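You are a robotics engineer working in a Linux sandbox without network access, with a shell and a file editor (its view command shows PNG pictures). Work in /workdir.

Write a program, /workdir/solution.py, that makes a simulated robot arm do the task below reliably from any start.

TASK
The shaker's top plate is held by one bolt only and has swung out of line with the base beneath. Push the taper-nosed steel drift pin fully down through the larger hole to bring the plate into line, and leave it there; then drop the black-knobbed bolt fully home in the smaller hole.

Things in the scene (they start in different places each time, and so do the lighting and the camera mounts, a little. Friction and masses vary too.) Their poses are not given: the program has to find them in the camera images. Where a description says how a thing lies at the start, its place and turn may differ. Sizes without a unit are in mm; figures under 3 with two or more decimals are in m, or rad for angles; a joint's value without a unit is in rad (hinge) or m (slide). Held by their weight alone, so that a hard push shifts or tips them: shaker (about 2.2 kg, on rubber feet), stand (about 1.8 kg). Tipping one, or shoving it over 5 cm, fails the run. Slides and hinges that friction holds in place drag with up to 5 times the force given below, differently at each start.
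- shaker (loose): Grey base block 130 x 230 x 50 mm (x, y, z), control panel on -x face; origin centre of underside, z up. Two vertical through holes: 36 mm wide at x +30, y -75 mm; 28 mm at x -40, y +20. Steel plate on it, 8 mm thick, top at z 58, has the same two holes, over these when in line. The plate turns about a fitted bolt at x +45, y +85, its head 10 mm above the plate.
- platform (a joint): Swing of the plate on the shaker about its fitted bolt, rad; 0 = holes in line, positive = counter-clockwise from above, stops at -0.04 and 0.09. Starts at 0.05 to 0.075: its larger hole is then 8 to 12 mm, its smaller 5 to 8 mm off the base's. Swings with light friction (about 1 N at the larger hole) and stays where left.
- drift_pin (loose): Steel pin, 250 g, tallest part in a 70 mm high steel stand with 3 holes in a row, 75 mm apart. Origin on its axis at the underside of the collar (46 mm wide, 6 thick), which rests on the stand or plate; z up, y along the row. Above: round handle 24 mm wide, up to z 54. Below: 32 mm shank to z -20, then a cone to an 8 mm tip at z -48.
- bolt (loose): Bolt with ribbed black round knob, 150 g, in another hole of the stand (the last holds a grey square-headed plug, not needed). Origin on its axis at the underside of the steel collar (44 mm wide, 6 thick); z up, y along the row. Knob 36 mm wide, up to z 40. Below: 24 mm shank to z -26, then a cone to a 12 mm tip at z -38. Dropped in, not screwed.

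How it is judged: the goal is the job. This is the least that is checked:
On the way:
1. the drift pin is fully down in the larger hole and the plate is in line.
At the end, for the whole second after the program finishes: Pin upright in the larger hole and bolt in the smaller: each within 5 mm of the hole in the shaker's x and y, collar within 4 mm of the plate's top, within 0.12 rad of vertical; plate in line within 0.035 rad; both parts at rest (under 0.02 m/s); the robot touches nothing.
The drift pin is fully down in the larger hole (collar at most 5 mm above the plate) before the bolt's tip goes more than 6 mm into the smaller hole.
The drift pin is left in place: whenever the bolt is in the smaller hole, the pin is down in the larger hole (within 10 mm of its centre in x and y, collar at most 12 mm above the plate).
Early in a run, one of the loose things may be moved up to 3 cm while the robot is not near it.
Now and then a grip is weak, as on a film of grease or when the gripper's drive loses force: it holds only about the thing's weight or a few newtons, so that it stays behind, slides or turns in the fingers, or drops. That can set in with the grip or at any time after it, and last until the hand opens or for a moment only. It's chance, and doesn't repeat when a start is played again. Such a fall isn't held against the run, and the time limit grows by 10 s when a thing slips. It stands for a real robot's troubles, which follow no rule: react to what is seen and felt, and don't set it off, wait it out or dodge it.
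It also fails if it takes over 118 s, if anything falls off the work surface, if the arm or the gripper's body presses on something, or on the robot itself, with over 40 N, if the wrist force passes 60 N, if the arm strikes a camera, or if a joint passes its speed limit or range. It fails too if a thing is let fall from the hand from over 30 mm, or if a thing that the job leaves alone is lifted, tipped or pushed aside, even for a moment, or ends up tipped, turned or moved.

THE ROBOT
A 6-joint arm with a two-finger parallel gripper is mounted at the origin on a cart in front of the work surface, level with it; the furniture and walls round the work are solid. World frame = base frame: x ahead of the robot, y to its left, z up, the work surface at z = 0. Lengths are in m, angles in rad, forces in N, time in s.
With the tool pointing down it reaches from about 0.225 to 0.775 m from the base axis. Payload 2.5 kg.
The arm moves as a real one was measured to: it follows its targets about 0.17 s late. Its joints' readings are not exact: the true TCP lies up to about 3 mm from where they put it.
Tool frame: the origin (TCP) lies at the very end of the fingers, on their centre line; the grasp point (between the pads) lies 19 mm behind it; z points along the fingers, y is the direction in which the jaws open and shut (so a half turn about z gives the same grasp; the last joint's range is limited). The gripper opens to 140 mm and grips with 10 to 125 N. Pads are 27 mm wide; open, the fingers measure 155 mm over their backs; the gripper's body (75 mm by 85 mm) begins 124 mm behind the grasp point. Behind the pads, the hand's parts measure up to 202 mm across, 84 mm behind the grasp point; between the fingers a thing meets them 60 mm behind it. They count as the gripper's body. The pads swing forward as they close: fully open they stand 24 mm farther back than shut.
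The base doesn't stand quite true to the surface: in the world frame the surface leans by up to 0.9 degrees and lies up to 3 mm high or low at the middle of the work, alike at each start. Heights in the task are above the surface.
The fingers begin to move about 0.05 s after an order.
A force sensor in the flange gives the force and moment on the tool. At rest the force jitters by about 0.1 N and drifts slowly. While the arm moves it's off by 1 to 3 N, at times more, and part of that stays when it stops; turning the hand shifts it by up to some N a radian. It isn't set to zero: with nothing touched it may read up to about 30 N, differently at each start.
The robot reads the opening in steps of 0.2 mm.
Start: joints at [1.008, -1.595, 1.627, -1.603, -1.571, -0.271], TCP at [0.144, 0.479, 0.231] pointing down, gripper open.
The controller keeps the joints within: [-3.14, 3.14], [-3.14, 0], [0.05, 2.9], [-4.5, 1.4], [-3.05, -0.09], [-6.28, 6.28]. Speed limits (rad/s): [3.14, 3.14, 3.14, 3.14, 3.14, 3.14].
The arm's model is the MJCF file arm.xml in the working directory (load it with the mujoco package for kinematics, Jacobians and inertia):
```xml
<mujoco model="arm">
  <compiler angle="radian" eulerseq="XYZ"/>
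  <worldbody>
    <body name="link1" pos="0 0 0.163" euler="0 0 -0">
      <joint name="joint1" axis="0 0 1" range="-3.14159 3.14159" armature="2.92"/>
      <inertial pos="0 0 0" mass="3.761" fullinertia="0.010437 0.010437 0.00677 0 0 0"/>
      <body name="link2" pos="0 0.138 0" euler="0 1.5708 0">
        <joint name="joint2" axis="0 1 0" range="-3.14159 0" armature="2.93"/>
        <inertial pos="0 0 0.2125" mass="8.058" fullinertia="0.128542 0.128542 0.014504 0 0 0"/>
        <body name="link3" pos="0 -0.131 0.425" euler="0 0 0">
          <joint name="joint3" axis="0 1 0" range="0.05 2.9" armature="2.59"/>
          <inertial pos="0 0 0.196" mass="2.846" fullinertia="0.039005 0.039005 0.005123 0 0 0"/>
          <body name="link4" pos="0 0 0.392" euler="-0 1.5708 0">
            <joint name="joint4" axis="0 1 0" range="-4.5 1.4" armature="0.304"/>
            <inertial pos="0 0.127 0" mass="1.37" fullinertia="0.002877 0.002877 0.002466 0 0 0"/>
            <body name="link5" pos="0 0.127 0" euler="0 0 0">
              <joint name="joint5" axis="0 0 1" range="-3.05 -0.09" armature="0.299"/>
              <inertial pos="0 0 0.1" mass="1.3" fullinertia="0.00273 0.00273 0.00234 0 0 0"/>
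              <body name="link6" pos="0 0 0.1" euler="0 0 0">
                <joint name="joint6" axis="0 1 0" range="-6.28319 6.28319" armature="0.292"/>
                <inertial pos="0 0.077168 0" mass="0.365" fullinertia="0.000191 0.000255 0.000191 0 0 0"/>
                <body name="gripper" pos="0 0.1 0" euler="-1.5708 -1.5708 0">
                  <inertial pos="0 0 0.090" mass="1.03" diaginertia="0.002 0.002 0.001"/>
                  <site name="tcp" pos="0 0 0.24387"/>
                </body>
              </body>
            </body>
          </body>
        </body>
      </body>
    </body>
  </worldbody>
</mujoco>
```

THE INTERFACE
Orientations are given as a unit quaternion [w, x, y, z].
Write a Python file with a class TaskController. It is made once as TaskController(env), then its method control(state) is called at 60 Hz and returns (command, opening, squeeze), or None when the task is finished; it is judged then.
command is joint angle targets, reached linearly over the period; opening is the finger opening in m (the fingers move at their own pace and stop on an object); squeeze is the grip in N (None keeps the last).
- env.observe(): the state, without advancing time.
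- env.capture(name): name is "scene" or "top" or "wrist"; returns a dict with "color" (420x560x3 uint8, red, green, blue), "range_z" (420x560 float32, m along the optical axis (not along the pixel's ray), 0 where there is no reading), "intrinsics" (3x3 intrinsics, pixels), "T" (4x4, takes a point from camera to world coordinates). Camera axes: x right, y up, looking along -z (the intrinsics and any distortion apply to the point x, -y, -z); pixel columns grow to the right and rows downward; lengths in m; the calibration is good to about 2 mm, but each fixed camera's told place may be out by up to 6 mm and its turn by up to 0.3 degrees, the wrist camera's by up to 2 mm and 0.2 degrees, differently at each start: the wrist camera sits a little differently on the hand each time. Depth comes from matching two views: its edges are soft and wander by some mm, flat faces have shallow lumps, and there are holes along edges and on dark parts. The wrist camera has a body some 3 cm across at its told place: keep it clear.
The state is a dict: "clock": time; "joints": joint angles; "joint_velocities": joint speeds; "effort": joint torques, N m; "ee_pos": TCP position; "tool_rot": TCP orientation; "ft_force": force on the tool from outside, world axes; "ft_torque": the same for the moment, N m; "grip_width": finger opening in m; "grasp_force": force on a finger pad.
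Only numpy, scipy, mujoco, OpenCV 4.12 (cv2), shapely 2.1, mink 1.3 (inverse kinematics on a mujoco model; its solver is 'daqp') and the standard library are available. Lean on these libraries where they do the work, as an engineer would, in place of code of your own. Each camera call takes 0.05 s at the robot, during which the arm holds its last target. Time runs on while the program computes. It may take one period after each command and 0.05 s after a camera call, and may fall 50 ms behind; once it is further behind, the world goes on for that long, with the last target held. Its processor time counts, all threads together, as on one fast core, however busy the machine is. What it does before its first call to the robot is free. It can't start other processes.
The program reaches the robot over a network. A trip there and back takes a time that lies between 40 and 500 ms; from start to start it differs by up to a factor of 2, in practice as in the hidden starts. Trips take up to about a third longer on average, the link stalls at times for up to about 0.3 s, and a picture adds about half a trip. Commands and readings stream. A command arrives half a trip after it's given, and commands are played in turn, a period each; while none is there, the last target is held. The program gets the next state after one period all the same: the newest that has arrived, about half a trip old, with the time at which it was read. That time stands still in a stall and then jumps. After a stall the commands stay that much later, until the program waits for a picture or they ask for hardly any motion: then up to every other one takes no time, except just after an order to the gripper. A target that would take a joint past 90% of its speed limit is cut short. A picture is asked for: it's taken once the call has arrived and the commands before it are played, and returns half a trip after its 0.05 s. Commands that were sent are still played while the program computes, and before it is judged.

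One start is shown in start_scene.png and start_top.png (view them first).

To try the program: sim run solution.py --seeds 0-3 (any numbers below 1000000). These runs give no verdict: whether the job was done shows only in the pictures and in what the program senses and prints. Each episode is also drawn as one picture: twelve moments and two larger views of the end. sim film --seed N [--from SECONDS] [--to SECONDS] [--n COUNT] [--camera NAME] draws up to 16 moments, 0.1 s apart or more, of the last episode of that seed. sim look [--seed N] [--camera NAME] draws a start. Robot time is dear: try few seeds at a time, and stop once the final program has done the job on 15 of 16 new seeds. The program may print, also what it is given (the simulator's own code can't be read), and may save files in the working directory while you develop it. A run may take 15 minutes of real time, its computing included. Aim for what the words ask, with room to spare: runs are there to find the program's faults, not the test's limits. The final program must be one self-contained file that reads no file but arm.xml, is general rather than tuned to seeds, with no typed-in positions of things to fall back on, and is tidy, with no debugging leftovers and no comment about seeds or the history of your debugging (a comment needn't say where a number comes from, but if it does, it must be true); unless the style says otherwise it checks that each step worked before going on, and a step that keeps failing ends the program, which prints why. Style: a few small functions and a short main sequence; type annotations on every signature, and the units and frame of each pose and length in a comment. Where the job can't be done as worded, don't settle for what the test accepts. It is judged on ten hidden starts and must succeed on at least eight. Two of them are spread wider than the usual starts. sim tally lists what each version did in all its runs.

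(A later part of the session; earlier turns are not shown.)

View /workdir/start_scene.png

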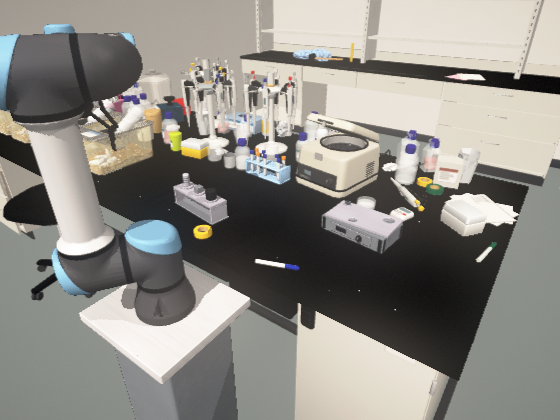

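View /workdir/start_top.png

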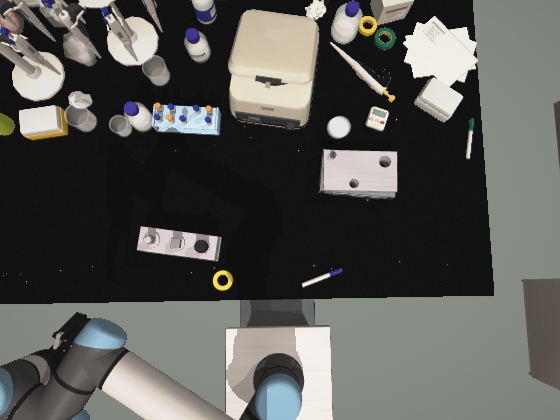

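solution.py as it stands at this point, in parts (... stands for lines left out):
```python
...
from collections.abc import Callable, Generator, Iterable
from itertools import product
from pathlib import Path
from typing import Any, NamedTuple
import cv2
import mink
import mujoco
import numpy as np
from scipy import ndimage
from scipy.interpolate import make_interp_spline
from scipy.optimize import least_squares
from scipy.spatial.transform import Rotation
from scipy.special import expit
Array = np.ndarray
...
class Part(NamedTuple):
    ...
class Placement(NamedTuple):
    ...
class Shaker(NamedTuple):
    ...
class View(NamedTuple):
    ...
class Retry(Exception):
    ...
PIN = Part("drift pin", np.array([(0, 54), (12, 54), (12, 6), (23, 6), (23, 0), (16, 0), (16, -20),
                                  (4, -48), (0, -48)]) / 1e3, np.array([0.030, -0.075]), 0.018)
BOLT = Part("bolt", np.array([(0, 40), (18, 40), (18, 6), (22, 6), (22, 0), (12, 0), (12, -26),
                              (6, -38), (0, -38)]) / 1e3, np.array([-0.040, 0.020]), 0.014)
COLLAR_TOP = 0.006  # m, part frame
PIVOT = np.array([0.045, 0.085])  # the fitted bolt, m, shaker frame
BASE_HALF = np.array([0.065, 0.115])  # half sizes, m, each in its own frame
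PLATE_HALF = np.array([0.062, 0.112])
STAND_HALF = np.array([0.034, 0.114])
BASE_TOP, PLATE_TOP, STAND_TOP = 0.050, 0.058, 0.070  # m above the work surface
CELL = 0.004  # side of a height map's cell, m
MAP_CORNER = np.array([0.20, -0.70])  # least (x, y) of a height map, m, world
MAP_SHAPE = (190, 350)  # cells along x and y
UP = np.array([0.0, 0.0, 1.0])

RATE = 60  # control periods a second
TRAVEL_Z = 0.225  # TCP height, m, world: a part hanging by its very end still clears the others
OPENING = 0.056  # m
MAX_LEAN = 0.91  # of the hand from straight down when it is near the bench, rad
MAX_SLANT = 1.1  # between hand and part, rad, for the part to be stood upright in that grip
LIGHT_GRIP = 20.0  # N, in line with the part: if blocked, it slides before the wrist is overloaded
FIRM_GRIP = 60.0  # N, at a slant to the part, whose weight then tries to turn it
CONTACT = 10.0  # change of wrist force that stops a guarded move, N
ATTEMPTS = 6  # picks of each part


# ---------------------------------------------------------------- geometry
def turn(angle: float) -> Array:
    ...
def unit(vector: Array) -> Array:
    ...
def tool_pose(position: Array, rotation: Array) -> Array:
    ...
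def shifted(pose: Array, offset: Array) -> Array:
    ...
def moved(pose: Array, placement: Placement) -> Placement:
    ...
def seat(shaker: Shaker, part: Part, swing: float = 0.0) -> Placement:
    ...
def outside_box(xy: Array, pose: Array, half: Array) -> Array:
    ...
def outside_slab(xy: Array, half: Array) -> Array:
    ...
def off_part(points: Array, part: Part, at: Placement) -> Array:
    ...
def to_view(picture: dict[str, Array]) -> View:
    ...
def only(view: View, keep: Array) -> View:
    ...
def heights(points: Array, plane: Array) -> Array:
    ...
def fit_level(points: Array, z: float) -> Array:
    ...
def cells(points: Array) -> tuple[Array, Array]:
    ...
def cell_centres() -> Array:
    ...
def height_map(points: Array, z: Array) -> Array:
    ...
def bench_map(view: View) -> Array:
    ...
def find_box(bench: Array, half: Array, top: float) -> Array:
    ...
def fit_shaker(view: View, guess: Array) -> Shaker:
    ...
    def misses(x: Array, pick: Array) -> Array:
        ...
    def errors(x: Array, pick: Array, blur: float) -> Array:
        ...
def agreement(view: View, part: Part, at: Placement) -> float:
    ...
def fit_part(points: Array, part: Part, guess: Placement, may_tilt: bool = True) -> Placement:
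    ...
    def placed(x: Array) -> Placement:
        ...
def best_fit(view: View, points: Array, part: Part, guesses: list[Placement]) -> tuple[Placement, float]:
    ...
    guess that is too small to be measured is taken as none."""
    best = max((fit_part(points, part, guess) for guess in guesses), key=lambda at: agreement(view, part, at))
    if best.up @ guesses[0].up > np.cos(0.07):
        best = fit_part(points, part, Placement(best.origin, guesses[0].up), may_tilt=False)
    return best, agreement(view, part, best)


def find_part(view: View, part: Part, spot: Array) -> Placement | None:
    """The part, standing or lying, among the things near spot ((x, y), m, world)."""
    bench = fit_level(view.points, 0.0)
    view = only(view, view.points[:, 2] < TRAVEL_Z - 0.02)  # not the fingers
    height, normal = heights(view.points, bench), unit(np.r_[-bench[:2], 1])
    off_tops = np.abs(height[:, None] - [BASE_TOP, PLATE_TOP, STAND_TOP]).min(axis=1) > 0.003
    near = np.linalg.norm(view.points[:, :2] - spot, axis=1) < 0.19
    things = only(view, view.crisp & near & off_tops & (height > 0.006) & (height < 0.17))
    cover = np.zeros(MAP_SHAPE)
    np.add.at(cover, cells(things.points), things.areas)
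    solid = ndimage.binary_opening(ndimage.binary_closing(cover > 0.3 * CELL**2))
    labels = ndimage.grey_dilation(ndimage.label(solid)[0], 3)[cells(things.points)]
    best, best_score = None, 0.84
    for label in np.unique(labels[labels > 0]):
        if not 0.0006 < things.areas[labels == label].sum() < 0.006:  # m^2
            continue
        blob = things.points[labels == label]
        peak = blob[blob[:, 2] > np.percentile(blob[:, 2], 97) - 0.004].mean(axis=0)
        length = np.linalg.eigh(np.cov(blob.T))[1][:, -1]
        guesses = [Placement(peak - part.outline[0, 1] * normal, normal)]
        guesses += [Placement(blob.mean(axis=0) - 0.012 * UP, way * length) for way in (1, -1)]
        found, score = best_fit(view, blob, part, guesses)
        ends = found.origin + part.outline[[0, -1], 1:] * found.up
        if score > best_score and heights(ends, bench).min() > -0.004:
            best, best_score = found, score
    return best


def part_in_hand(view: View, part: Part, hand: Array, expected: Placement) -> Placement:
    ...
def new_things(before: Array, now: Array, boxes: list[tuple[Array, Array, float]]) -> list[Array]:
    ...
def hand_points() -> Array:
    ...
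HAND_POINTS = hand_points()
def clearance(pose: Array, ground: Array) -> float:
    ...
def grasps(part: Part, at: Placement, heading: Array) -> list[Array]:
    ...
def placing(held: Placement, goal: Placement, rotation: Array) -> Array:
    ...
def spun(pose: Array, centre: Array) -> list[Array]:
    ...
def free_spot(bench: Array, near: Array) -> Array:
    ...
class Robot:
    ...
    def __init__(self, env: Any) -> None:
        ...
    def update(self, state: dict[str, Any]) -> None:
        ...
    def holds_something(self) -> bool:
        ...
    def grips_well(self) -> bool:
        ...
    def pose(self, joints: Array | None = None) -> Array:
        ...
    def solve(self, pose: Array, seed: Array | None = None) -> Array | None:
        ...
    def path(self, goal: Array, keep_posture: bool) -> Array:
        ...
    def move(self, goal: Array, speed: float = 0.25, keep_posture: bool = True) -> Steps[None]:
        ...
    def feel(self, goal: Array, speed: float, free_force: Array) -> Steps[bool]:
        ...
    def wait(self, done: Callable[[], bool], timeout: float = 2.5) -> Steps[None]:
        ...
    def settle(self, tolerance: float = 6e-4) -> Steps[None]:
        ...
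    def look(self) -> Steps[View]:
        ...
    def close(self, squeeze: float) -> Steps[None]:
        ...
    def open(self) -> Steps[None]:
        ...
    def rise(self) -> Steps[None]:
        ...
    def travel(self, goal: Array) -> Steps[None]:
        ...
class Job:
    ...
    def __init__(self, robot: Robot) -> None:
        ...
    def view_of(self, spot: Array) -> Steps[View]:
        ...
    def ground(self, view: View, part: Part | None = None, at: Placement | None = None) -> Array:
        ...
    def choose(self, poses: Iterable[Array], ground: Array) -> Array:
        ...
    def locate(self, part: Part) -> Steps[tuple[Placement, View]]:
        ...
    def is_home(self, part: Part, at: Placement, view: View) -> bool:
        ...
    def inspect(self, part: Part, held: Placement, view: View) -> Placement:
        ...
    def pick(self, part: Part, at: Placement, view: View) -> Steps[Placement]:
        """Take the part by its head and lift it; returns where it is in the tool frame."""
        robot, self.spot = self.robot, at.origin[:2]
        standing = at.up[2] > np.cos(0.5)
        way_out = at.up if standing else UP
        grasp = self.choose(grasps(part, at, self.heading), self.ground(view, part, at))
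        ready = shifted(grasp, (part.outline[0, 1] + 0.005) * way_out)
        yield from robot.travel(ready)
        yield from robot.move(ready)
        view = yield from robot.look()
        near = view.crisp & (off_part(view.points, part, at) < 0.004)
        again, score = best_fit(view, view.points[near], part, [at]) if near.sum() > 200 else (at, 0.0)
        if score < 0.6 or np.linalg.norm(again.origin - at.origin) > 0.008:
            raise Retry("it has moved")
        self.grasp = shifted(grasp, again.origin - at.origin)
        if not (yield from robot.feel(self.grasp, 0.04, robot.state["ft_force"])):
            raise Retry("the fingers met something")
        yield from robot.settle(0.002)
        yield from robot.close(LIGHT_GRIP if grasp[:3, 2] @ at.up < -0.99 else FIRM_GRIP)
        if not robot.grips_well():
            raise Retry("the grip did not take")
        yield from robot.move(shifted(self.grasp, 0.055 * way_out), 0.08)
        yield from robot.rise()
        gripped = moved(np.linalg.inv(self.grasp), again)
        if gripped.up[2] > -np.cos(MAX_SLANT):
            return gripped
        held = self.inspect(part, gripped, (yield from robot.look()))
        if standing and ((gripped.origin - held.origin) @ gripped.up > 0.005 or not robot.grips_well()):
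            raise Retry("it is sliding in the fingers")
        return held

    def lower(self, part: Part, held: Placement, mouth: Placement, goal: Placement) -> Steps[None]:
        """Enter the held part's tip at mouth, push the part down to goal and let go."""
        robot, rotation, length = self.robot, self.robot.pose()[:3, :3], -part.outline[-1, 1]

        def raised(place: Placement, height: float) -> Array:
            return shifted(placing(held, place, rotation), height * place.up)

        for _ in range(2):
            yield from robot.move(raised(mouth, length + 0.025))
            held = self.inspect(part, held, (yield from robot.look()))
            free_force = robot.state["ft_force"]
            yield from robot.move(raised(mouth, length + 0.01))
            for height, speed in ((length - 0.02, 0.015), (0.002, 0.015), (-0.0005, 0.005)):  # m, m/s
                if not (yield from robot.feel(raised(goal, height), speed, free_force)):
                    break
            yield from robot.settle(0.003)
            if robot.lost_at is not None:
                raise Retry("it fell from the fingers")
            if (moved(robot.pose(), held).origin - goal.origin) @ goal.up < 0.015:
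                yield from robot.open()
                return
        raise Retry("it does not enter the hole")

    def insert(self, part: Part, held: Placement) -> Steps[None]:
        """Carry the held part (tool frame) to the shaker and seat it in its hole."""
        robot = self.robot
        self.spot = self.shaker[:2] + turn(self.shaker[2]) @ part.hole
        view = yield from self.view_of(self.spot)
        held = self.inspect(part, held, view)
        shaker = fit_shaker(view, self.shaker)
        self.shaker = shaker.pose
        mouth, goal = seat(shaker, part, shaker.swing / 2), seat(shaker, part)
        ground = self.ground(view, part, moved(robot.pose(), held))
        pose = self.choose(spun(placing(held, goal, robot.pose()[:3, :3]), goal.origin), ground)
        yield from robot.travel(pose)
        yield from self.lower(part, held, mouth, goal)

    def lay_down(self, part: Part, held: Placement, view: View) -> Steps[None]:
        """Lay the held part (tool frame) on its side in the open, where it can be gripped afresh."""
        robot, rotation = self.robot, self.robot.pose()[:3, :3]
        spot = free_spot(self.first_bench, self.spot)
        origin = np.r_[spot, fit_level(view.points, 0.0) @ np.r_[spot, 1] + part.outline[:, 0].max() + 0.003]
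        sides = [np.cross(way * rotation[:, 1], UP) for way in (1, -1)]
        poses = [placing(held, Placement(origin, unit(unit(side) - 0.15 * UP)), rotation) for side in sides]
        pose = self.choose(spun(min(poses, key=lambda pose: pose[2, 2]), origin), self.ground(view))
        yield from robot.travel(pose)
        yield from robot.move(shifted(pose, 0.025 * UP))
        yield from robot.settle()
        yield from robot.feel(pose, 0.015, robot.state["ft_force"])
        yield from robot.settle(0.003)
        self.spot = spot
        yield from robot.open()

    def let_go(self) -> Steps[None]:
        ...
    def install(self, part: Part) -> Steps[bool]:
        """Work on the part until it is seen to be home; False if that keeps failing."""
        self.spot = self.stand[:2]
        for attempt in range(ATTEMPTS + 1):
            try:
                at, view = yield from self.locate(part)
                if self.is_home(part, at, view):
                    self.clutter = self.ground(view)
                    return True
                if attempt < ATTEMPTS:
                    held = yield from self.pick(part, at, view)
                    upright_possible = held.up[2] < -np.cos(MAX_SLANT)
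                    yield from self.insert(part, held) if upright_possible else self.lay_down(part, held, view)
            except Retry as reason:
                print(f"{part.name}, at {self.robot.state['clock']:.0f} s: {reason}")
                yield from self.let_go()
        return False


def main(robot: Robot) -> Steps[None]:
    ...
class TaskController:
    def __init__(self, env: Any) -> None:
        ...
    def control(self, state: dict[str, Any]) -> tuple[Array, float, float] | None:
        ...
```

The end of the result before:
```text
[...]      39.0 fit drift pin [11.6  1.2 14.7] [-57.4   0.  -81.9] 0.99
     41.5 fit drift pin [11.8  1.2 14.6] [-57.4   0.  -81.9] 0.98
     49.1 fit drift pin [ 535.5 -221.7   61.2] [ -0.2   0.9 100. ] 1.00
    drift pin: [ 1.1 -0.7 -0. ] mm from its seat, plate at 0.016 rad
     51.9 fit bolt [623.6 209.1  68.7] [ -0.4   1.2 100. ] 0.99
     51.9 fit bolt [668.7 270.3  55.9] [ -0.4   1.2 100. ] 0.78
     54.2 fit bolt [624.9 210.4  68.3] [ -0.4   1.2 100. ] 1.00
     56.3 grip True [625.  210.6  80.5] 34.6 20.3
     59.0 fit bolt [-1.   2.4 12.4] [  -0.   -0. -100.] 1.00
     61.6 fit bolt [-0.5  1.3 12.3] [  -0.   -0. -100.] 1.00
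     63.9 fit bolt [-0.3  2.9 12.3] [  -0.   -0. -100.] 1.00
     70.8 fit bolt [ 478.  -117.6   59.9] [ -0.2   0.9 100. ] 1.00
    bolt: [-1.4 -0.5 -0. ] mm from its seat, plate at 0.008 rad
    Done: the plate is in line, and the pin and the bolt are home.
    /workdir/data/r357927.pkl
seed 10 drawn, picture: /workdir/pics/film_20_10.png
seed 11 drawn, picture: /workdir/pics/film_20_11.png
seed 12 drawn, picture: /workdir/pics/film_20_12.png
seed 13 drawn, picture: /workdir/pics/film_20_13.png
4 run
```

```bash
cd /workdir; python - <<'E'
s=open('solution.py').read()
def rep(a,b):
    global s
    assert s.count(a)==1,a
    s=s.replace(a,b)
rep('''        ends = found.origin + part.outline[[0, -1], 1:] * found.up
        if score > best_score and heights(ends, bench).min() > -0.004:
''','''        if score > best_score and not is_buried(view, part, found, bench):
''')
rep('''def find_part(''','''def is_buried(view: View, part: Part, at: Placement, bench: Array) -> bool:
    """Whether a part there would reach into the bench (a plane) or have its collar sunk in what is round it."""
    ends = at.origin + part.outline[[0, -1], 1:] * at.up
    ring = view.points[np.abs(np.linalg.norm(view.points[:, :2] - at.origin[:2], axis=1) - 0.029) < 0.003]
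    return heights(ends, bench).min() < -0.004 or np.sum(ring[:, 2] > at.origin[2] + 0.005) > 0.7 * len(ring)


def find_part(''')
rep('''                    self.clutter = self.ground(view)
''','''                    on_shaker = outside_box(cell_centres(), self.shaker, BASE_HALF) < 0.005
                    self.clutter[on_shaker] = self.ground(view)[on_shaker]
''')
rep('''        yield from robot.close(LIGHT_GRIP if grasp[:3, 2] @ at.up < -0.99 else FIRM_GRIP)
        if not robot.grips_well():
            raise Retry("the grip did not take")
''','''        yield from self.grip(LIGHT_GRIP if grasp[:3, 2] @ at.up < -0.99 else FIRM_GRIP)
''')
rep('''    def pick(''','''    def grip(self, squeeze: float) -> Steps[None]:
        """Close the hand with squeeze (N), and once more if the pads do not feel that force."""
        for _ in range(2):
            yield from self.robot.close(squeeze)
            if self.robot.grips_well():
                return
            print(f"The grip feels weak at {self.robot.state['clock']:.0f} s.")
            yield from self.robot.open()
        raise Retry("the grip does not take")

    def pick(''')
open('solution.py','w').write(s)
E
cat > dev/off3.py <<'E'
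import sys; sys.path[:0]=['dev','.']
import pickle,glob,numpy as np
from solution import *
np.set_printoptions(linewidth=250,suppress=True,precision=1)
for f in sorted(glob.glob('data/r*')):
    pics=pickle.load(open(f,'rb'))['pics'];b=bench_map(to_view(pics[0][3]));g=find_box(b,PLATE_HALF,PLATE_TOP);out=[]
    for (n0,t0,p0,c0),(n,t,p,c) in zip(pics[1:],pics[2:]):
        if n==n0=='wrist' and p[2,3]<.2 and outside_box(p[:2,3],g,BASE_HALF)<.02:
            a=fit_shaker(to_view(c0),g);part=min((PIN,BOLT),key=lambda q:np.linalg.norm(seat(a,q).origin[:2]-p[:2,3]))
            try: z=fit_shaker(to_view(c),a.pose);out.append(f'{part.name[0]} lean{np.degrees(np.arccos(-p[2,2])):.0f} {(seat(z,part).origin-seat(a,part).origin)*1e3} {z.swing-a.swing:.3f}')
            except Retry as e: out.append(f'lean{np.degrees(np.arccos(-p[2,2])):.0f} {e}')
    print(f,out)
E
python dev/off3.py
```

```text
data/r331708.pkl ['d lean0 [ 0.3  0.  -0.4] 0.004', 'b lean36 [-0.2  0.8 -1.4] 0.019']
data/r332998.pkl ['d lean1 [-0.4 -0.8  0. ] 0.004', 'b lean54 [-1.2  1.1 -0. ] 0.008']
data/r334097.pkl ['d lean1 [-0.7 -0.2 -0.3] 0.007', 'b lean0 [ 0.  -0.3 -0.2] 0.001']
data/r335118.pkl ['d lean1 [-1.2 -0.2  0.2] -0.040', 'b lean19 [-0.2  0.5 -0.4] 0.001']
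data/r338676.pkl ['d lean36 [-2.  -0.9 -1.1] 0.016', 'b lean1 [ 0.4 -0.2 -0.1] 0.003']
data/r341873.pkl ['d lean1 [-0.2 -0.7  0.6] 0.001', 'b lean1 [ 0.4 -0.4  0.6] 0.003']
data/r343751.pkl ['d lean1 [-0.4 -0.6  0.1] 0.004', 'b lean1 [-0.2 -0.6  0. ] 0.002']
data/r346695.pkl ['d lean34 [-0.9  2.7 -0. ] 0.006', 'b lean1 [ 0.3 -0.1  0.4] 0.007']
data/r357583.pkl ['d lean1 [-0.3 -0.1  0.1] 0.006', 'b lean1 [ 0.5 -0.2 -0.1] 0.001']
data/r357791.pkl ['d lean1 [0.1 0.3 0. ] 0.004', 'b lean1 [0.8 1.  0.3] 0.008']
data/r357927.pkl ['d lean35 [ 0.6 -0.8 -0.4] -0.004', 'b lean1 [-0.2 -0.2 -0.1] 0.004']
data/r358915.pkl ['d lean1 [-0.5  0.4  0.2] 0.005', 'b lean54 [0.6 1.3 0.6] 0.007']
data/r359020.pkl ['d lean1 [-0.1 -0.7  0.3] 0.001', 'b lean1 [ 0.5 -0.6  0.2] -0.001']
data/r359785.pkl ['d lean1 [-0.2 -0.5  0.3] 0.003', 'b lean1 [ 0.3 -0.5  0.4] 0.007']
```

```bash
cd /workdir; python - <<'E'
s=open('solution.py').read()
def rep(a,b):
    global s
    assert s.count(a)==1,a
    s=s.replace(a,b)
def between(a,b,t):
    global s
    i=s.index(a);j=s.index(b,i); s=s[:i]+t+s[j:]
between("    def lower(","            yield from robot.settle(0.003)\n            if robot.lost_at",'''    def lower(self, part: Part, held: Placement, shaker: Shaker) -> Steps[None]:
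        """Enter the held part's tip between the plate's hole and the base's, push it down into the
        base's hole, which draws the plate along, and let go."""
        robot, rotation, length = self.robot, self.robot.pose()[:3, :3], -part.outline[-1, 1]

        def raised(height: float, swing: float = 0.0) -> Array:
            """Tool pose with the collar at height (m) above the hole of a plate at swing (rad)."""
            place = seat(shaker, part, swing)
            return shifted(placing(held, place, rotation), height * place.up)

        for _ in range(2):
            yield from robot.move(raised(length + 0.025, shaker.swing / 2))
            view = yield from robot.look()
            held, again = self.inspect(part, held, view), fit_shaker(view, shaker.pose)
            if np.linalg.norm(seat(again, part).origin - seat(shaker, part).origin) > 0.004:
                shaker, self.shaker = again, again.pose
            free_force = robot.state["ft_force"]
            yield from robot.move(raised(length + 0.01, shaker.swing / 2))
            for height, speed in ((length - 0.02, 0.015), (0.002, 0.015), (-0.0005, 0.005)):  # m, m/s
                if not (yield from robot.feel(raised(height), speed, free_force)):
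                    break
''')
rep("if (moved(robot.pose(), held).origin - goal.origin) @ goal.up < 0.015:","if robot.pose()[2, 3] < raised(0.015)[2, 3]:")
rep("        mouth, goal = seat(shaker, part, shaker.swing / 2), seat(shaker, part)\n","        goal = seat(shaker, part)\n")
rep("self.lower(part, held, mouth, goal)","self.lower(part, held, shaker)")
open('solution.py','w').write(s)
E
cat solution.py dev/wrap.py | sed 's/(0.002, 0.015), (-0.0005, 0.005)/(0.002, 0.015), (-0.0055, 0.015)/' > dbg.py; sim run dbg.py --seeds 14-15 | grep -v fit; python - <<'E'
import pickle,glob,os,numpy as np
np.set_printoptions(linewidth=200,suppress=True,precision=1)
for f in sorted(glob.glob('data/r*'),key=os.path.getmtime)[-2:]:
    L=pickle.load(open(f,'rb'))['log'];F=L[:,6]-np.median(L[:,6]);i=F.argmax();print(f)
    for r in L[i-30:i+30:4]: print('%.2f'%r[0],r[1:4]*1e3,r[4:7]-L[i-60,4:7],r[8])
E
```

```text
seed 14: ran (66.5 s, 3.64 s of it while the program computed)
  peaks (forces smoothed over 0.04 s; joint_speed as a share of its limit): {'wrist_N': 43.87, 'joint_speed': 0.41}
  printed:
     10.5 grip True [606.8 159.4  79.8] 23.0 20.1
     11.7 grip False [607.4 159.8 122. ] 8.0 0.0
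    drift pin, at 13 s: it fell from the fingers
     21.1 grip True [607.  158.5  79.9] 22.8 22.1
    drift pin: [ 0.7 -0.3 -0.2] mm from its seat, plate at 0.007 rad
     47.7 grip True [624.7  86.6  80.7] 34.6 21.6
    bolt: [-0.4 -2.  -0.1] mm from its seat, plate at 0.014 rad
    Done: the plate is in line, and the pin and the bolt are home.
    /workdir/data/r333945.pkl
seed 15: ran (54.54 s, 2.93 s of it while the program computed)
  peaks (forces smoothed over 0.04 s; joint_speed as a share of its limit): {'wrist_N': 56.2, 'joint_speed': 0.49}
  printed:
     11.2 grip True [ 480.6 -315.2   84.6] 23.0 21.8
    drift pin: [1.5 0.1 0. ] mm from its seat, plate at 0.015 rad
     36.0 grip True [ 438.8 -375.9   85. ] 34.8 19.6
    bolt: [ 0.6 -0.7 -0. ] mm from its seat, plate at 0.016 rad
    Done: the plate is in line, and the pin and the bolt are home.
    /workdir/data/r337711.pkl
seed 14 drawn, picture: /workdir/pics/film_22_14.png
seed 15 drawn, picture: /workdir/pics/film_22_15.png
2 run
data/r337711.pkl
23.97 [542.7 140.4  68.3] [-1.9 -0.   7.2] 22.265457515604794
24.01 [543.  140.4  68.1] [-3.7  0.4 14.6] 22.76215488323942
24.09 [543.6 140.3  67.8] [-6.2 -1.4 27.3] 23.83115301869921
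24.15 [543.9 140.3  67.6] [-10.6  -2.   38.5] 24.77840990216464
24.20 [544.  140.2  67.4] [-13.3  -2.5  45.3] 25.37829018974662
24.29 [544.3 140.3  66.9] [-16.9  -1.9  52.8] 26.268254772076034
24.32 [544.4 140.3  66.6] [-16.6  -1.6  54.3] 26.520190658557112
24.38 [544.4 140.4  66.3] [-16.6  -0.7  53.2] 26.55784503403993
24.50 [544.5 140.4  66. ] [-16.5  -0.9  54.4] 26.890335741463787
24.57 [544.5 140.5  65.9] [-17.3  -0.7  56. ] 27.082370963471476
24.62 [544.5 140.5  65.9] [-17.5  -1.   56. ] 27.08188650141892
24.70 [544.5 140.5  65.9] [-17.8  -0.9  56.2] 27.081598952809145
24.77 [544.5 140.5  65.9] [-17.5  -0.8  56.5] 27.083085537196894
24.83 [544.5 140.5  65.9] [-17.8  -1.1  56.3] 27.084022237249883
24.90 [544.5 140.5  65.9] [-17.7  -0.8  56.4] 27.084975098387076
data/r333945.pkl
61.51 [ 580.2 -279.5   71.7] [0.  0.2 0.1] 23.256243410469324
61.57 [ 580.2 -279.5   71.7] [0.1 0.1 0.1] 23.255911896635553
61.61 [ 580.1 -279.5   71.7] [ 0.2 -0.   0.1] 23.25600133226544
61.67 [ 580.1 -279.5   71.7] [ 0.1 -0.2  0.2] 23.25600049286095
61.77 [ 580.1 -279.5   71.7] [0.  0.2 0.1] 23.255838874727033
61.83 [ 580.2 -279.5   71.7] [ 0.   0.  -0.1] 23.256375028784078
61.88 [ 580.1 -279.5   71.7] [0.  0.1 0.1] 23.256338368919387
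61.91 [ 580.1 -279.5   71.7] [0.  0.2 0.4] 23.255904869336064
62.05 [ 578.7 -278.3   68.2] [  8.6  -5.7 -42.9] 0.0
62.11 [ 578.6 -278.3   67.8] [  8.5  -6.  -42.7] 0.0
62.17 [ 578.6 -278.3   67.7] [  8.4  -6.1 -42.7] 0.0
62.23 [ 578.6 -278.3   67.7] [  8.4  -5.9 -42.6] 0.0
62.30 [ 578.6 -278.3   67.7] [  8.6  -6.  -42.7] 0.0
62.38 [ 578.6 -278.3   67.7] [  8.7  -6.  -42.6] 0.0
62.43 [ 578.6 -278.3   67.7] [  8.6  -6.1 -42.7] 0.0
```

```bash
cd /workdir; sed -i 's/^LIGHT_GRIP = 20.0/LIGHT_GRIP = 13.0/' solution.py; cat solution.py dev/wrap.py | sed 's/(0.002, 0.015), (-0.0005, 0.005)/(0.002, 0.015), (-0.0055, 0.015)/' > dbg.py; sim run dbg.py --seeds 15-16 | grep -v fit; python - <<'E'
import pickle,glob,os,numpy as np
np.set_printoptions(linewidth=200,suppress=True,precision=1)
for f in sorted(glob.glob('data/r*'),key=os.path.getmtime)[-2:]:
    L=pickle.load(open(f,'rb'))['log'];F=L[:,6]-np.median(L[:,6]);i=np.flatnonzero(F>18)[0];print(f)
    for r in L[i-150:i+40:10]: print('%.2f'%r[0],r[1:4]*1e3,r[4:7]-L[i-200,4:7],r[8])
E
```

```text
seed 15: ran (54.48 s, 2.64 s of it while the program computed)
  peaks (forces smoothed over 0.04 s; joint_speed as a share of its limit): {'wrist_N': 37.93, 'joint_speed': 0.49}
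  printed:
     10.8 grip True [ 480.9 -315.6   84.4] 23.2 14.4
    drift pin: [ 1.9 -0.6 -0. ] mm from its seat, plate at 0.017 rad
     35.8 grip True [ 439.2 -377.    85.1] 35.0 14.6
    bolt: [ 1.  -0.9  0. ] mm from its seat, plate at 0.020 rad
    Done: the plate is in line, and the pin and the bolt are home.
    /workdir/data/r337711.pkl
seed 16: ran (60.07 s, 3.38 s of it while the program computed)
  peaks (forces smoothed over 0.04 s; joint_speed as a share of its limit): {'wrist_N': 43.29, 'joint_speed': 0.35}
  printed:
     11.1 grip True [659.7 127.2  81.5] 23.2 14.3
    drift pin: [ 0.3 -1.8 -0.3] mm from its seat, plate at 0.017 rad
     40.3 grip True [642.8 278.7  79.7] 35.0 14.5
    bolt: [-0.4 -2.2 -0.1] mm from its seat, plate at 0.022 rad
    Done: the plate is in line, and the pin and the bolt are home.
    /workdir/data/r331543.pkl
seed 15 drawn, picture: /workdir/pics/film_24_15.png
seed 16 drawn, picture: /workdir/pics/film_24_16.png
2 run
data/r337711.pkl
21.16 [543.6 140.1 103.8] [-0.6 -1.2 -0.2] 13.754644658183679
21.29 [543.4 140.2 101.8] [ 0.1 -0.7  0. ] 13.754730820655823
21.48 [543.2 140.2  99.1] [ 1.4 -1.1  0.7] 13.854517709696665
21.64 [543.  140.2  96.9] [ 1.2 -1.   0.6] 13.858614705386572
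21.80 [542.9 140.3  94.5] [ 1.1 -1.   0.3] 13.856248789234087
21.98 [542.9 140.2  91.8] [ 1.1 -1.2  0.8] 13.855300031136721
22.15 [542.8 140.2  89.2] [ 0.9 -1.7  0.4] 13.854261153610423
22.32 [542.8 140.1  86.7] [ 1.4 -1.2  0.1] 13.793955701985396
22.48 [542.8 140.1  84.2] [ 1.1 -0.7  0.4] 13.79450109147001
22.65 [542.8 140.1  81.7] [ 0.9 -1.4 -0.3] 13.79739306983538
22.78 [542.8 140.1  79.7] [ 0.8 -0.6 -0. ] 13.79900841449853
22.98 [542.8 140.   76.7] [ 1.4 -1.2  0.3] 13.798286668024957
23.12 [542.7 140.   74.6] [ 1.1 -1.   0.1] 13.797333315596916
23.30 [542.7 140.   71.9] [ 0.6 -0.9 -0.2] 13.796027645585127
23.48 [542.7 139.9  69.2] [ 1.4 -1.  -0.3] 13.79480745003093
23.64 [543.4 139.9  67.8] [-3.  -2.4 20.5] 15.34911012975499
23.82 [544.  139.9  66.7] [-8.3 -1.7 34.5] 16.831363310921006
23.97 [544.2 140.1  65.1] [-8.1 -0.1 36. ] 17.453621645690873
24.13 [544.2 140.1  64.8] [-9.3 -0.4 39.6] 17.85410819691606
data/r331543.pkl
23.23 [ 454.5 -303.6  108.9] [0.4 0.4 0.7] 14.209320849040523
23.38 [ 454.3 -303.6  106.7] [ 1.8 -0.1  0.8] 14.253140094224364
23.58 [ 454.1 -303.7  103.9] [ 1.8 -0.1  1.5] 14.290532089071348
23.74 [ 453.9 -303.7  101.8] [1.6 0.1 1.6] 14.292622554930858
23.85 [ 453.9 -303.7  100.2] [2.  0.5 1.3] 14.293038637842983
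24.06 [ 453.9 -303.7   97.1] [ 1.4 -0.   1.4] 14.29384553921409
24.25 [ 453.9 -303.8   94.2] [1.8 0.2 1.8] 14.291947687743232
24.40 [ 453.8 -303.8   91.9] [1.5 0.  0.4] 14.240840140264481
24.56 [ 453.8 -303.8   89.6] [ 1.1 -0.3  0.1] 14.23947723931633
24.75 [ 453.8 -303.8   86.8] [ 2.  -0.3  0.8] 14.240208144765347
24.91 [ 453.8 -303.9   84.4] [ 1.2 -0.2  0.7] 14.239200531737879
25.09 [ 453.8 -303.9   81.7] [ 1.3 -0.2  0.8] 14.238755072001368
25.24 [ 453.8 -303.9   79.4] [ 1.2 -0.6  0.7] 14.238424877403304
25.41 [ 453.8 -303.9   76.9] [ 0.8 -0.6  0.5] 14.237666262779385
25.59 [ 453.8 -304.    74.2] [ 1.4 -0.   0.5] 14.23834246932529
25.75 [ 454.3 -304.3   73. ] [-0.5  4.3 21.5] 15.857221564510837
25.92 [ 455.5 -304.8   72.4] [ 0.4  8.5 39.1] 17.49785691332363
26.07 [ 455.8 -305.1   71.9] [ 0.6  9.  43.8] 18.105270434179488
26.24 [ 455.9 -305.1   71.8] [ 0.6  9.3 44.1] 18.164538457633626
```

```bash
cd /workdir; python - <<'E'
s=open('solution.py').read()
def rep(a,b):
    global s
    assert s.count(a)==1,a
    s=s.replace(a,b)
rep("robot.feel(raised(height), speed, free_force)","robot.feel(raised(height, overshoot), speed, free_force)")
rep('''            free_force = robot.state["ft_force"]
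            yield from robot.move(raised(length + 0.01''','''            free_force, overshoot = robot.state["ft_force"], -0.15 * shaker.swing  # takes up the holes' play
            yield from robot.move(raised(length + 0.01''')
open('solution.py','w').write(s)
E
cat > dev/flip.py <<'E'
def main(robot):
    global grasps
    job=Job(robot); at,v=yield from job.locate(BOLT); held=yield from job.pick(BOLT,at,v)
    sp=free_spot(job.first_bench,job.spot); z=fit_level(v.points,0)@np.r_[sp,1]
    p=placing(held,Placement(np.r_[sp,z+.045],unit(np.array([0,.5,1]))),robot.pose()[:3,:3])
    yield from robot.travel(p); yield from robot.move(p); yield from robot.settle(); yield from robot.open()
    job.spot=sp; at,v=yield from job.locate(BOLT)
    g0=grasps; grasps=lambda part,at,h:[g for g in g0(part,at,h) if g[:3,2]@at.up>.6]
    held=yield from job.pick(BOLT,at,v); grasps=g0
    p=placing(held,Placement(np.r_[sp,z+.042],-UP),robot.pose()[:3,:3]); p=job.choose(spun(p,np.r_[sp,0]),job.clutter)
    yield from robot.travel(p); yield from robot.move(p,.08); yield from robot.settle(); yield from robot.open()
    job.stand=np.r_[sp,job.stand[2]]; print('STAGED',_t()); print((yield from job.install(BOLT)))
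E
cat solution.py dev/wrap.py dev/flip.py > dbg.py; sim run dbg.py --seeds 17
```

```bash
cd /workdir; sed -n '/^# -.*the robot/,$p' solution.py; awk 'length>115' solution.py; wc -l solution.py
```

```text
seed 17: stopped at 118.01 s: out of time (118.01 s, 2.32 s of it while the program computed)
  peaks (forces smoothed over 0.04 s; joint_speed as a share of its limit): {'wrist_N': 7.25, 'joint_speed': 0.57}
  printed:
      5.2 fit bolt [ 504.2 -200.2   59.8] [ -0.1   0.9 100. ] 0.78
      5.2 fit bolt [ 511.9 -276.3   72.6] [ -0.1   0.9 100. ] 1.00
      7.7 fit bolt [ 512.2 -274.4   72.6] [ -0.1   0.9 100. ] 1.00
      9.9 grip True [ 512.2 -274.3   84.6] 35.0 15.9
     12.6 fit bolt [-0.7  0.3 12.1] [   0.   -0. -100.] 1.00
     18.1 fit bolt [422.4   0.7  21.7] [  2.9  99.1 -13.3] 0.99
     20.7 fit bolt [422.7   0.   23.2] [  2.9  99.1 -13.3] 0.99
     22.9 grip True [422.4 -10.7  22.6] 20.2 48.8
    STAGED  28.9
     31.9 fit bolt [421.  -32.5  39.5] [  -0.1   -0.  -100. ] 1.00
     34.5 fit bolt [420.9 -33.3  41.1] [  -0.1   -0.  -100. ] 1.00
     36.8 grip True [421.2 -31.3  51.9] 19.6 61.7
    bolt, at 38 s: there is no room for the hand
     47.9 fit bolt [421.2 -32.9  39.6] [  -0.5   -0.9 -100. ] 0.98
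     50.5 fit bolt [420.9 -33.6  40.9] [  -0.5   -0.9 -100. ] 1.00
     52.7 grip True [421.2 -31.5  51.6] 19.6 61.6
    bolt, at 54 s: there is no room for the hand
     64.0 fit bolt [421.2 -32.4  39.5] [   0.6    0.9 -100. ] 0.98
     67.0 fit bolt [422.4 -33.2  38.7] [   0.6    0.9 -100. ] 1.00
     69.3 grip True [421.9 -35.3  49.4] 19.6 61.7
    bolt, at 71 s: there is no room for the hand
     80.9 fit bolt [421.5 -33.1  39.5] [   1.3    0.  -100. ] 0.98
     83.7 fit bolt [421.4 -34.2  41.4] [   1.3    0.  -100. ] 1.00
     86.0 grip True [419.8 -32.8  52.1] 19.6 61.5
    bolt, at 88 s: there is no room for the hand
     97.3 fit bolt [421.8 -32.6  39.5] [   0.1   -0.2 -100. ] 0.99
    100.0 fit bolt [421.8 -33.7  41.1] [   0.1   -0.2 -100. ] 1.00
    102.2 grip True [421.7 -31.6  51.9] 19.6 61.7
    bolt, at 104 s: there is no room for the hand
    113.5 fit bolt [422.9 -33.   39.6] [   1.1   -0.1 -100. ] 1.00
    116.2 fit bolt [422.3 -34.2  41.2] [   1.1   -0.1 -100. ] 1.00
seed 17 drawn, picture: /workdir/pics/film_25_17.png
1 run
```

```text
# ---------------------------------------------------------------- the robot

class Robot:
    """Keeps the current command, and offers motions as generators that change it."""

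    def __init__(self, env: Any) -> None:
        self.env = env
        self.model = mink.Configuration(mujoco.MjModel.from_xml_path(str(Path(__file__).with_name("arm.xml"))))
        self.tcp_task = mink.FrameTask("tcp", "site", position_cost=1.0, orientation_cost=0.3, lm_damping=0.5)
        self.state = env.observe()
        self.home = np.array(self.state["joints"])  # rad; hand down, out of the top camera's way
        self.joints, self.opening, self.squeeze = self.home, OPENING, LIGHT_GRIP  # rad, m, N
        self.lost_at: Array | None = None  # TCP (x, y), m, world, when the closed hand became empty

    def update(self, state: dict[str, Any]) -> None:
        self.state = state
        if self.opening == 0 and state["grip_width"] < 0.016 and self.lost_at is None:
            self.lost_at = state["ee_pos"][:2]

    def holds_something(self) -> bool:
        return self.opening == 0 and self.lost_at is None

    def grips_well(self) -> bool:
        return self.state["grasp_force"] > 0.7 * self.squeeze

    def pose(self, joints: Array | None = None) -> Array:
        """Tool pose at these joint angles, or at the commanded ones."""
        self.model.update(self.joints if joints is None else joints)
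        return self.model.get_transform_frame_to_world("tcp", "site").as_matrix()

    def solve(self, pose: Array, seed: Array | None = None) -> Array | None:
        """Joint angles for a tool pose; without a seed, in the starting posture. None if out of reach."""
        if seed is None:
            start, seed = self.pose(self.home), self.home.copy()
            seed[0] += np.arctan2(pose[1, 3], pose[0, 3]) - np.arctan2(start[1, 3], start[0, 3])
            twist = self.pose(seed)[:3, :3].T @ pose[:3, :3]
            seed[5] += np.arctan2(twist[1, 0] - twist[0, 1], twist[0, 0] + twist[1, 1])
        self.model.update(seed)
        self.tcp_task.set_target(mink.SE3.from_matrix(pose))
        for _ in range(25):
            if np.abs(self.tcp_task.compute_error(self.model)).max() < 2e-5:
                return self.model.q if self.model.q[2] > 0.25 else None
            self.model.integrate_inplace(mink.solve_ik(self.model, [self.tcp_task], 1.0, "daqp", 1e-8), 1.0)
        return None

    def path(self, goal: Array, keep_posture: bool) -> Array:
        """Joint angles at even steps of a straight TCP line to the goal pose."""
        start, end = self.pose()[:3, 3], self.solve(goal, self.joints if keep_posture else None)
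        path = [self.joints]
        if end is not None:
            for share in np.linspace(0, 1, 4 + int(np.linalg.norm(goal[:3, 3] - start) / 0.04))[1:]:
                seed = self.joints + share * (end - self.joints)
                position = start + share * (goal[:3, 3] - start)
                path.append(self.solve(tool_pose(position, self.pose(seed)[:3, :3]), seed))
        if end is None or any(joints is None for joints in path):
            raise Retry(f"{goal[:3, 3].round(3)} is out of reach")
        return np.array(path)

    def move(self, goal: Array, speed: float = 0.25, keep_posture: bool = True) -> Steps[None]:
        """Go smoothly to the goal pose at a mean speed (m/s) of at most speed."""
        path = self.path(goal, keep_posture)
        distance = np.linalg.norm(goal[:3, 3] - self.pose()[:3, 3])
        sweep = np.abs(np.diff(path, axis=0)).max() * (len(path) - 1)  # rad
        time = np.linspace(0, 1, int(RATE * max(distance / speed, sweep / 1.0, 2 * distance**0.5, 0.2)))
        curve = make_interp_spline(np.linspace(0, 1, len(path)), path)
        for self.joints in curve(time**3 * (10 - 15 * time + 6 * time**2)):
            yield

    def feel(self, goal: Array, speed: float, free_force: Array) -> Steps[bool]:
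        """Go to the goal pose at an even speed (m/s). If the force strays from free_force (N, world)
        or the hand loses its load, go back to where that was felt and return False."""
        path = self.path(goal, True)
        steps = int(RATE * np.linalg.norm(goal[:3, 3] - self.pose()[:3, 3]) / speed) + 2
        curve = make_interp_spline(np.linspace(0, 1, len(path)), path)
        for self.joints in curve(np.linspace(0, 1, steps)):
            if np.linalg.norm(self.state["ft_force"] - free_force) > CONTACT or self.lost_at is not None:
                for self.joints in np.linspace(self.joints, self.state["joints"], 6):
                    yield
                return False
            yield
        return True

    def wait(self, done: Callable[[], bool], timeout: float = 2.5) -> Steps[None]:
        """Hold still until done() or for timeout (s)."""
        for _ in range(int(timeout * RATE)):
            if done():
                return
            yield

    def settle(self, tolerance: float = 6e-4) -> Steps[None]:
        """Wait until every joint is within tolerance (rad) of its target."""
        yield from self.wait(lambda: np.abs(self.state["joints"] - self.joints).max() < tolerance, 1.5)

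    def look(self) -> Steps[View]:
        yield from self.settle()
        view = to_view(self.env.capture("wrist"))
        yield
        return view

    def close(self, squeeze: float) -> Steps[None]:
        """Close the hand with squeeze (N), until the fingers have stopped."""
        self.opening, self.squeeze = 0.0, squeeze
        yield from self.wait(lambda: self.state["grip_width"] < OPENING - 0.012)
        for _ in range(12):
            width, clock = self.state["grip_width"], self.state["clock"]
            yield from self.wait(lambda: self.state["clock"] > clock + 0.15)
            if abs(self.state["grip_width"] - width) < 0.0003:
                return

    def open(self) -> Steps[None]:
        self.opening, self.lost_at = OPENING, None
        yield from self.wait(lambda: abs(self.state["grip_width"] - OPENING) < 0.004)

    def rise(self) -> Steps[None]:
        """Go straight up to the travelling height."""
        pose = self.pose()
        if pose[2, 3] < TRAVEL_Z - 0.005:
            yield from self.move(shifted(pose, (TRAVEL_Z - pose[2, 3]) * UP))

    def travel(self, goal: Array) -> Steps[None]:
        """Go, at the travelling height, to straight above the goal pose."""
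        yield from self.rise()
        yield from self.move(shifted(goal, (TRAVEL_Z - goal[2, 3]) * UP), keep_posture=False)


# ---------------------------------------------------------------- the job

class Job:
    """The steps of the task, and what has been seen of the bench."""

    def __init__(self, robot: Robot) -> None:
        self.robot = robot
        self.first_bench = bench_map(to_view(robot.env.capture("top")))
        self.stand = find_box(self.first_bench, STAND_HALF, STAND_TOP)  # (x, y, yaw)
        self.shaker = find_box(self.first_bench, PLATE_HALF, PLATE_TOP)  # (x, y, yaw)
        spread = ndimage.maximum_filter(self.first_bench, 7)  # tall things get a wider berth
        self.clutter = np.where(spread > 0.14, spread, self.first_bench - 0.01)  # height map, m, world z
        for pose, half, top in ((self.stand, STAND_HALF, STAND_TOP), (self.shaker, BASE_HALF, PLATE_TOP)):
            outside = outside_box(cell_centres(), pose, half)  # their edges are left to the wrist camera
            self.clutter[outside < 0.02] = -np.inf
            self.clutter[outside < -0.01] = top - 0.01
        self.heading = np.r_[turn(self.stand[2])[:, 1], 0]  # the row; jaws across it miss the neighbours
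        self.spot = self.stand[:2]  # where the part in work should be, (x, y), m, world
        self.grasp = robot.pose()  # tool pose of the latest pick

    def view_of(self, spot: Array) -> Steps[View]:
        """Look down on spot ((x, y), m, world); the hand, and what it holds, stay in the picture."""
        rotation = np.c_[self.heading, np.cross(-UP, self.heading), -UP]
        poses = (tool_pose(np.r_[share * spot, TRAVEL_Z] - 0.04 * self.heading, rotation)
                 for share in np.linspace(1, 0.7, 11))  # nearer the base if need be
        yield from self.robot.travel(self.choose(poses, self.clutter))
        return (yield from self.robot.look())

    def ground(self, view: View, part: Part | None = None, at: Placement | None = None) -> Array:
        """Height map (world z) of what the hand must stay above, leaving out the part at at."""
        points = view.points[view.crisp & (view.points[:, 2] < 0.155)][::3]  # not the hand or its load
        if part is not None:
            points = points[off_part(points, part, at) > 0.005]
        return np.maximum(height_map(points, points[:, 2]), self.clutter)

    def choose(self, poses: Iterable[Array], ground: Array) -> Array:
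        """The first tool pose that is clear of the ground and the arm's base, and can be reached from above."""
        for pose in poses:
            wrist, above = pose[:2, 3] - 0.344 * pose[:2, 2], shifted(pose, (TRAVEL_Z - pose[2, 3]) * UP)
            if (np.linalg.norm(wrist) > 0.26 and clearance(pose, ground) > 0.003
                    and self.robot.solve(pose) is not None and self.robot.solve(above) is not None):
                return pose
        raise Retry("there is no room for the hand")

    def locate(self, part: Part) -> Steps[tuple[Placement, View]]:
        """Find the part where it should be, or else wherever the top camera sees something new."""
        view = yield from self.view_of(self.spot)
        if found := find_part(view, part, self.spot):
            return found, view
        yield from self.robot.travel(self.robot.pose(self.robot.home))
        yield from self.robot.settle()
        bench = bench_map(to_view(self.robot.env.capture("top")))
        boxes = [(find_box(bench, half, top), half, top)
                 for half, top in ((STAND_HALF, STAND_TOP), (BASE_HALF, PLATE_TOP))]
        for spot in new_things(self.first_bench, bench, boxes)[:3]:
            view = yield from self.view_of(spot)
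            if found := find_part(view, part, spot):
                return found, view
        raise Retry("it is nowhere to be seen")

    def is_home(self, part: Part, at: Placement, view: View) -> bool:
        """Whether the part is fully down in its hole and the plate is in line."""
        if outside_box(at.origin[:2], self.shaker, BASE_HALF) > 0.01 or at.up[2] < np.cos(0.1):
            return False
        shaker = fit_shaker(view, self.shaker)
        error = at.origin - seat(shaker, part).origin
        print(f"{part.name}: {np.round(error * 1e3, 1)} mm from its seat, plate at {shaker.swing:.3f} rad")
        return np.linalg.norm(error[:2]) < 0.0045 and abs(error[2]) < 0.0025 and abs(shaker.swing) < 0.03

    def inspect(self, part: Part, held: Placement, view: View) -> Placement:
        """Check that the part is still held, and see where it now is in the tool frame."""
        if not self.robot.holds_something():
            raise Retry("it fell from the fingers")
        return part_in_hand(view, part, self.robot.pose(), held)

    def grip(self, squeeze: float) -> Steps[None]:
        """Close the hand with squeeze (N), and once more if the pads do not feel that force."""
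        for _ in range(2):
            yield from self.robot.close(squeeze)
            if self.robot.grips_well():
                return
            print(f"The grip feels weak at {self.robot.state['clock']:.0f} s.")
            yield from self.robot.open()
        raise Retry("the grip does not take")

    def pick(self, part: Part, at: Placement, view: View) -> Steps[Placement]:
        """Take the part by its head and lift it; returns where it is in the tool frame."""
        robot, self.spot = self.robot, at.origin[:2]
        standing = at.up[2] > np.cos(0.5)
        way_out = at.up if standing else UP
        grasp = self.choose(grasps(part, at, self.heading), self.ground(view, part, at))
        ready = shifted(grasp, (part.outline[0, 1] + 0.005) * way_out)
        yield from robot.travel(ready)
        yield from robot.move(ready)
        view = yield from robot.look()
        near = view.crisp & (off_part(view.points, part, at) < 0.004)
        again, score = best_fit(view, view.points[near], part, [at]) if near.sum() > 200 else (at, 0.0)
        if score < 0.6 or np.linalg.norm(again.origin - at.origin) > 0.008:
            raise Retry("it has moved")
        self.grasp = shifted(grasp, again.origin - at.origin)
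        if not (yield from robot.feel(self.grasp, 0.04, robot.state["ft_force"])):
            raise Retry("the fingers met something")
        yield from robot.settle(0.002)
        yield from self.grip(LIGHT_GRIP if grasp[:3, 2] @ at.up < -0.99 else FIRM_GRIP)
        yield from robot.move(shifted(self.grasp, 0.055 * way_out), 0.08)
        yield from robot.rise()
        gripped = moved(np.linalg.inv(self.grasp), again)
        if gripped.up[2] > -np.cos(MAX_SLANT):
            return gripped
        held = self.inspect(part, gripped, (yield from robot.look()))
        if standing and ((gripped.origin - held.origin) @ gripped.up > 0.005 or not robot.grips_well()):
            raise Retry("it is sliding in the fingers")
        return held

    def lower(self, part: Part, held: Placement, shaker: Shaker) -> Steps[None]:
        """Enter the held part's tip between the plate's hole and the base's, push it down into the
        base's hole, which draws the plate along, and let go."""
        robot, rotation, length = self.robot, self.robot.pose()[:3, :3], -part.outline[-1, 1]

        def raised(height: float, swing: float = 0.0) -> Array:
            """Tool pose with the collar at height (m) above the hole of a plate at swing (rad)."""
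            place = seat(shaker, part, swing)
            return shifted(placing(held, place, rotation), height * place.up)

        for _ in range(2):
            yield from robot.move(raised(length + 0.025, shaker.swing / 2))
            view = yield from robot.look()
            held, again = self.inspect(part, held, view), fit_shaker(view, shaker.pose)
            if np.linalg.norm(seat(again, part).origin - seat(shaker, part).origin) > 0.004:
                shaker, self.shaker = again, again.pose
            free_force, overshoot = robot.state["ft_force"], -0.15 * shaker.swing  # takes up the holes' play
            yield from robot.move(raised(length + 0.01, shaker.swing / 2))
            for height, speed in ((length - 0.02, 0.015), (0.002, 0.015), (-0.0005, 0.005)):  # m, m/s
                if not (yield from robot.feel(raised(height, overshoot), speed, free_force)):
                    break
            yield from robot.settle(0.003)
            if robot.lost_at is not None:
                raise Retry("it fell from the fingers")
            if robot.pose()[2, 3] < raised(0.015)[2, 3]:
                yield from robot.open()
                return
        raise Retry("it does not enter the hole")

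    def insert(self, part: Part, held: Placement) -> Steps[None]:
        """Carry the held part (tool frame) to the shaker and seat it in its hole."""
        robot = self.robot
        self.spot = self.shaker[:2] + turn(self.shaker[2]) @ part.hole
        view = yield from self.view_of(self.spot)
        held = self.inspect(part, held, view)
        shaker = fit_shaker(view, self.shaker)
        self.shaker = shaker.pose
        goal = seat(shaker, part)
        ground = self.ground(view, part, moved(robot.pose(), held))
        pose = self.choose(spun(placing(held, goal, robot.pose()[:3, :3]), goal.origin), ground)
        yield from robot.travel(pose)
        yield from self.lower(part, held, shaker)

    def lay_down(self, part: Part, held: Placement, view: View) -> Steps[None]:
        """Lay the held part (tool frame) on its side in the open, where it can be gripped afresh."""
        robot, rotation = self.robot, self.robot.pose()[:3, :3]
        spot = free_spot(self.first_bench, self.spot)
        origin = np.r_[spot, fit_level(view.points, 0.0) @ np.r_[spot, 1] + part.outline[:, 0].max() + 0.003]
        sides = [np.cross(way * rotation[:, 1], UP) for way in (1, -1)]
        poses = [placing(held, Placement(origin, unit(unit(side) - 0.15 * UP)), rotation) for side in sides]
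        pose = self.choose(spun(min(poses, key=lambda pose: pose[2, 2]), origin), self.ground(view))
        yield from robot.travel(pose)
        yield from robot.move(shifted(pose, 0.025 * UP))
        yield from robot.settle()
        yield from robot.feel(pose, 0.015, robot.state["ft_force"])
        yield from robot.settle(0.003)
        self.spot = spot
        yield from robot.open()

    def let_go(self) -> Steps[None]:
        """Empty the hand after a failed step: a part that is still held goes back where it came from."""
        robot = self.robot
        if robot.holds_something() and not np.allclose(robot.pose(), self.grasp, atol=0.002):
            self.spot = self.grasp[:2, 3]
            yield from robot.travel(self.grasp)
            yield from robot.move(shifted(self.grasp, 0.09 * UP))
            yield from robot.settle()
            yield from robot.feel(self.grasp, 0.02, robot.state["ft_force"])
            yield from robot.settle(0.003)
        if robot.lost_at is not None:
            self.spot = robot.lost_at
        yield from robot.open()

    def install(self, part: Part) -> Steps[bool]:
        """Work on the part until it is seen to be home; False if that keeps failing."""
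        self.spot = self.stand[:2]
        for attempt in range(ATTEMPTS + 1):
            try:
                at, view = yield from self.locate(part)
                if self.is_home(part, at, view):
                    on_shaker = outside_box(cell_centres(), self.shaker, BASE_HALF) < 0.005
                    self.clutter[on_shaker] = self.ground(view)[on_shaker]
                    return True
                if attempt < ATTEMPTS:
                    held = yield from self.pick(part, at, view)
                    upright_possible = held.up[2] < -np.cos(MAX_SLANT)
                    yield from self.insert(part, held) if upright_possible else self.lay_down(part, held, view)
            except Retry as reason:
                print(f"{part.name}, at {self.robot.state['clock']:.0f} s: {reason}")
                yield from self.let_go()
        return False


def main(robot: Robot) -> Steps[None]:
    try:
        job = Job(robot)
    except Retry as reason:
        print(f"Stopped: {reason}.")
        return
    for part in (PIN, BOLT):
        if not (yield from job.install(part)):
            print(f"Stopped: the {part.name} is not home after {ATTEMPTS} attempts.")
            return
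    print("Done: the plate is in line, and the pin and the bolt are home.")


class TaskController:
    def __init__(self, env: Any) -> None:
        self.robot = Robot(env)
        self.steps = main(self.robot)

    def control(self, state: dict[str, Any]) -> tuple[Array, float, float] | None:
        """The next (joint targets in rad, opening in m, squeeze in N), or None when finished."""
        self.robot.update(state)
        try:
            next(self.steps)
        except StopIteration:
            return None
        return self.robot.joints, self.robot.opening, self.robot.squeeze
    view = view._replace(points=(view.points - hand[:3, 3]) @ hand[:3, :3], eye=(view.eye - hand[:3, 3]) @ hand[:3, :3])
762 solution.py
```

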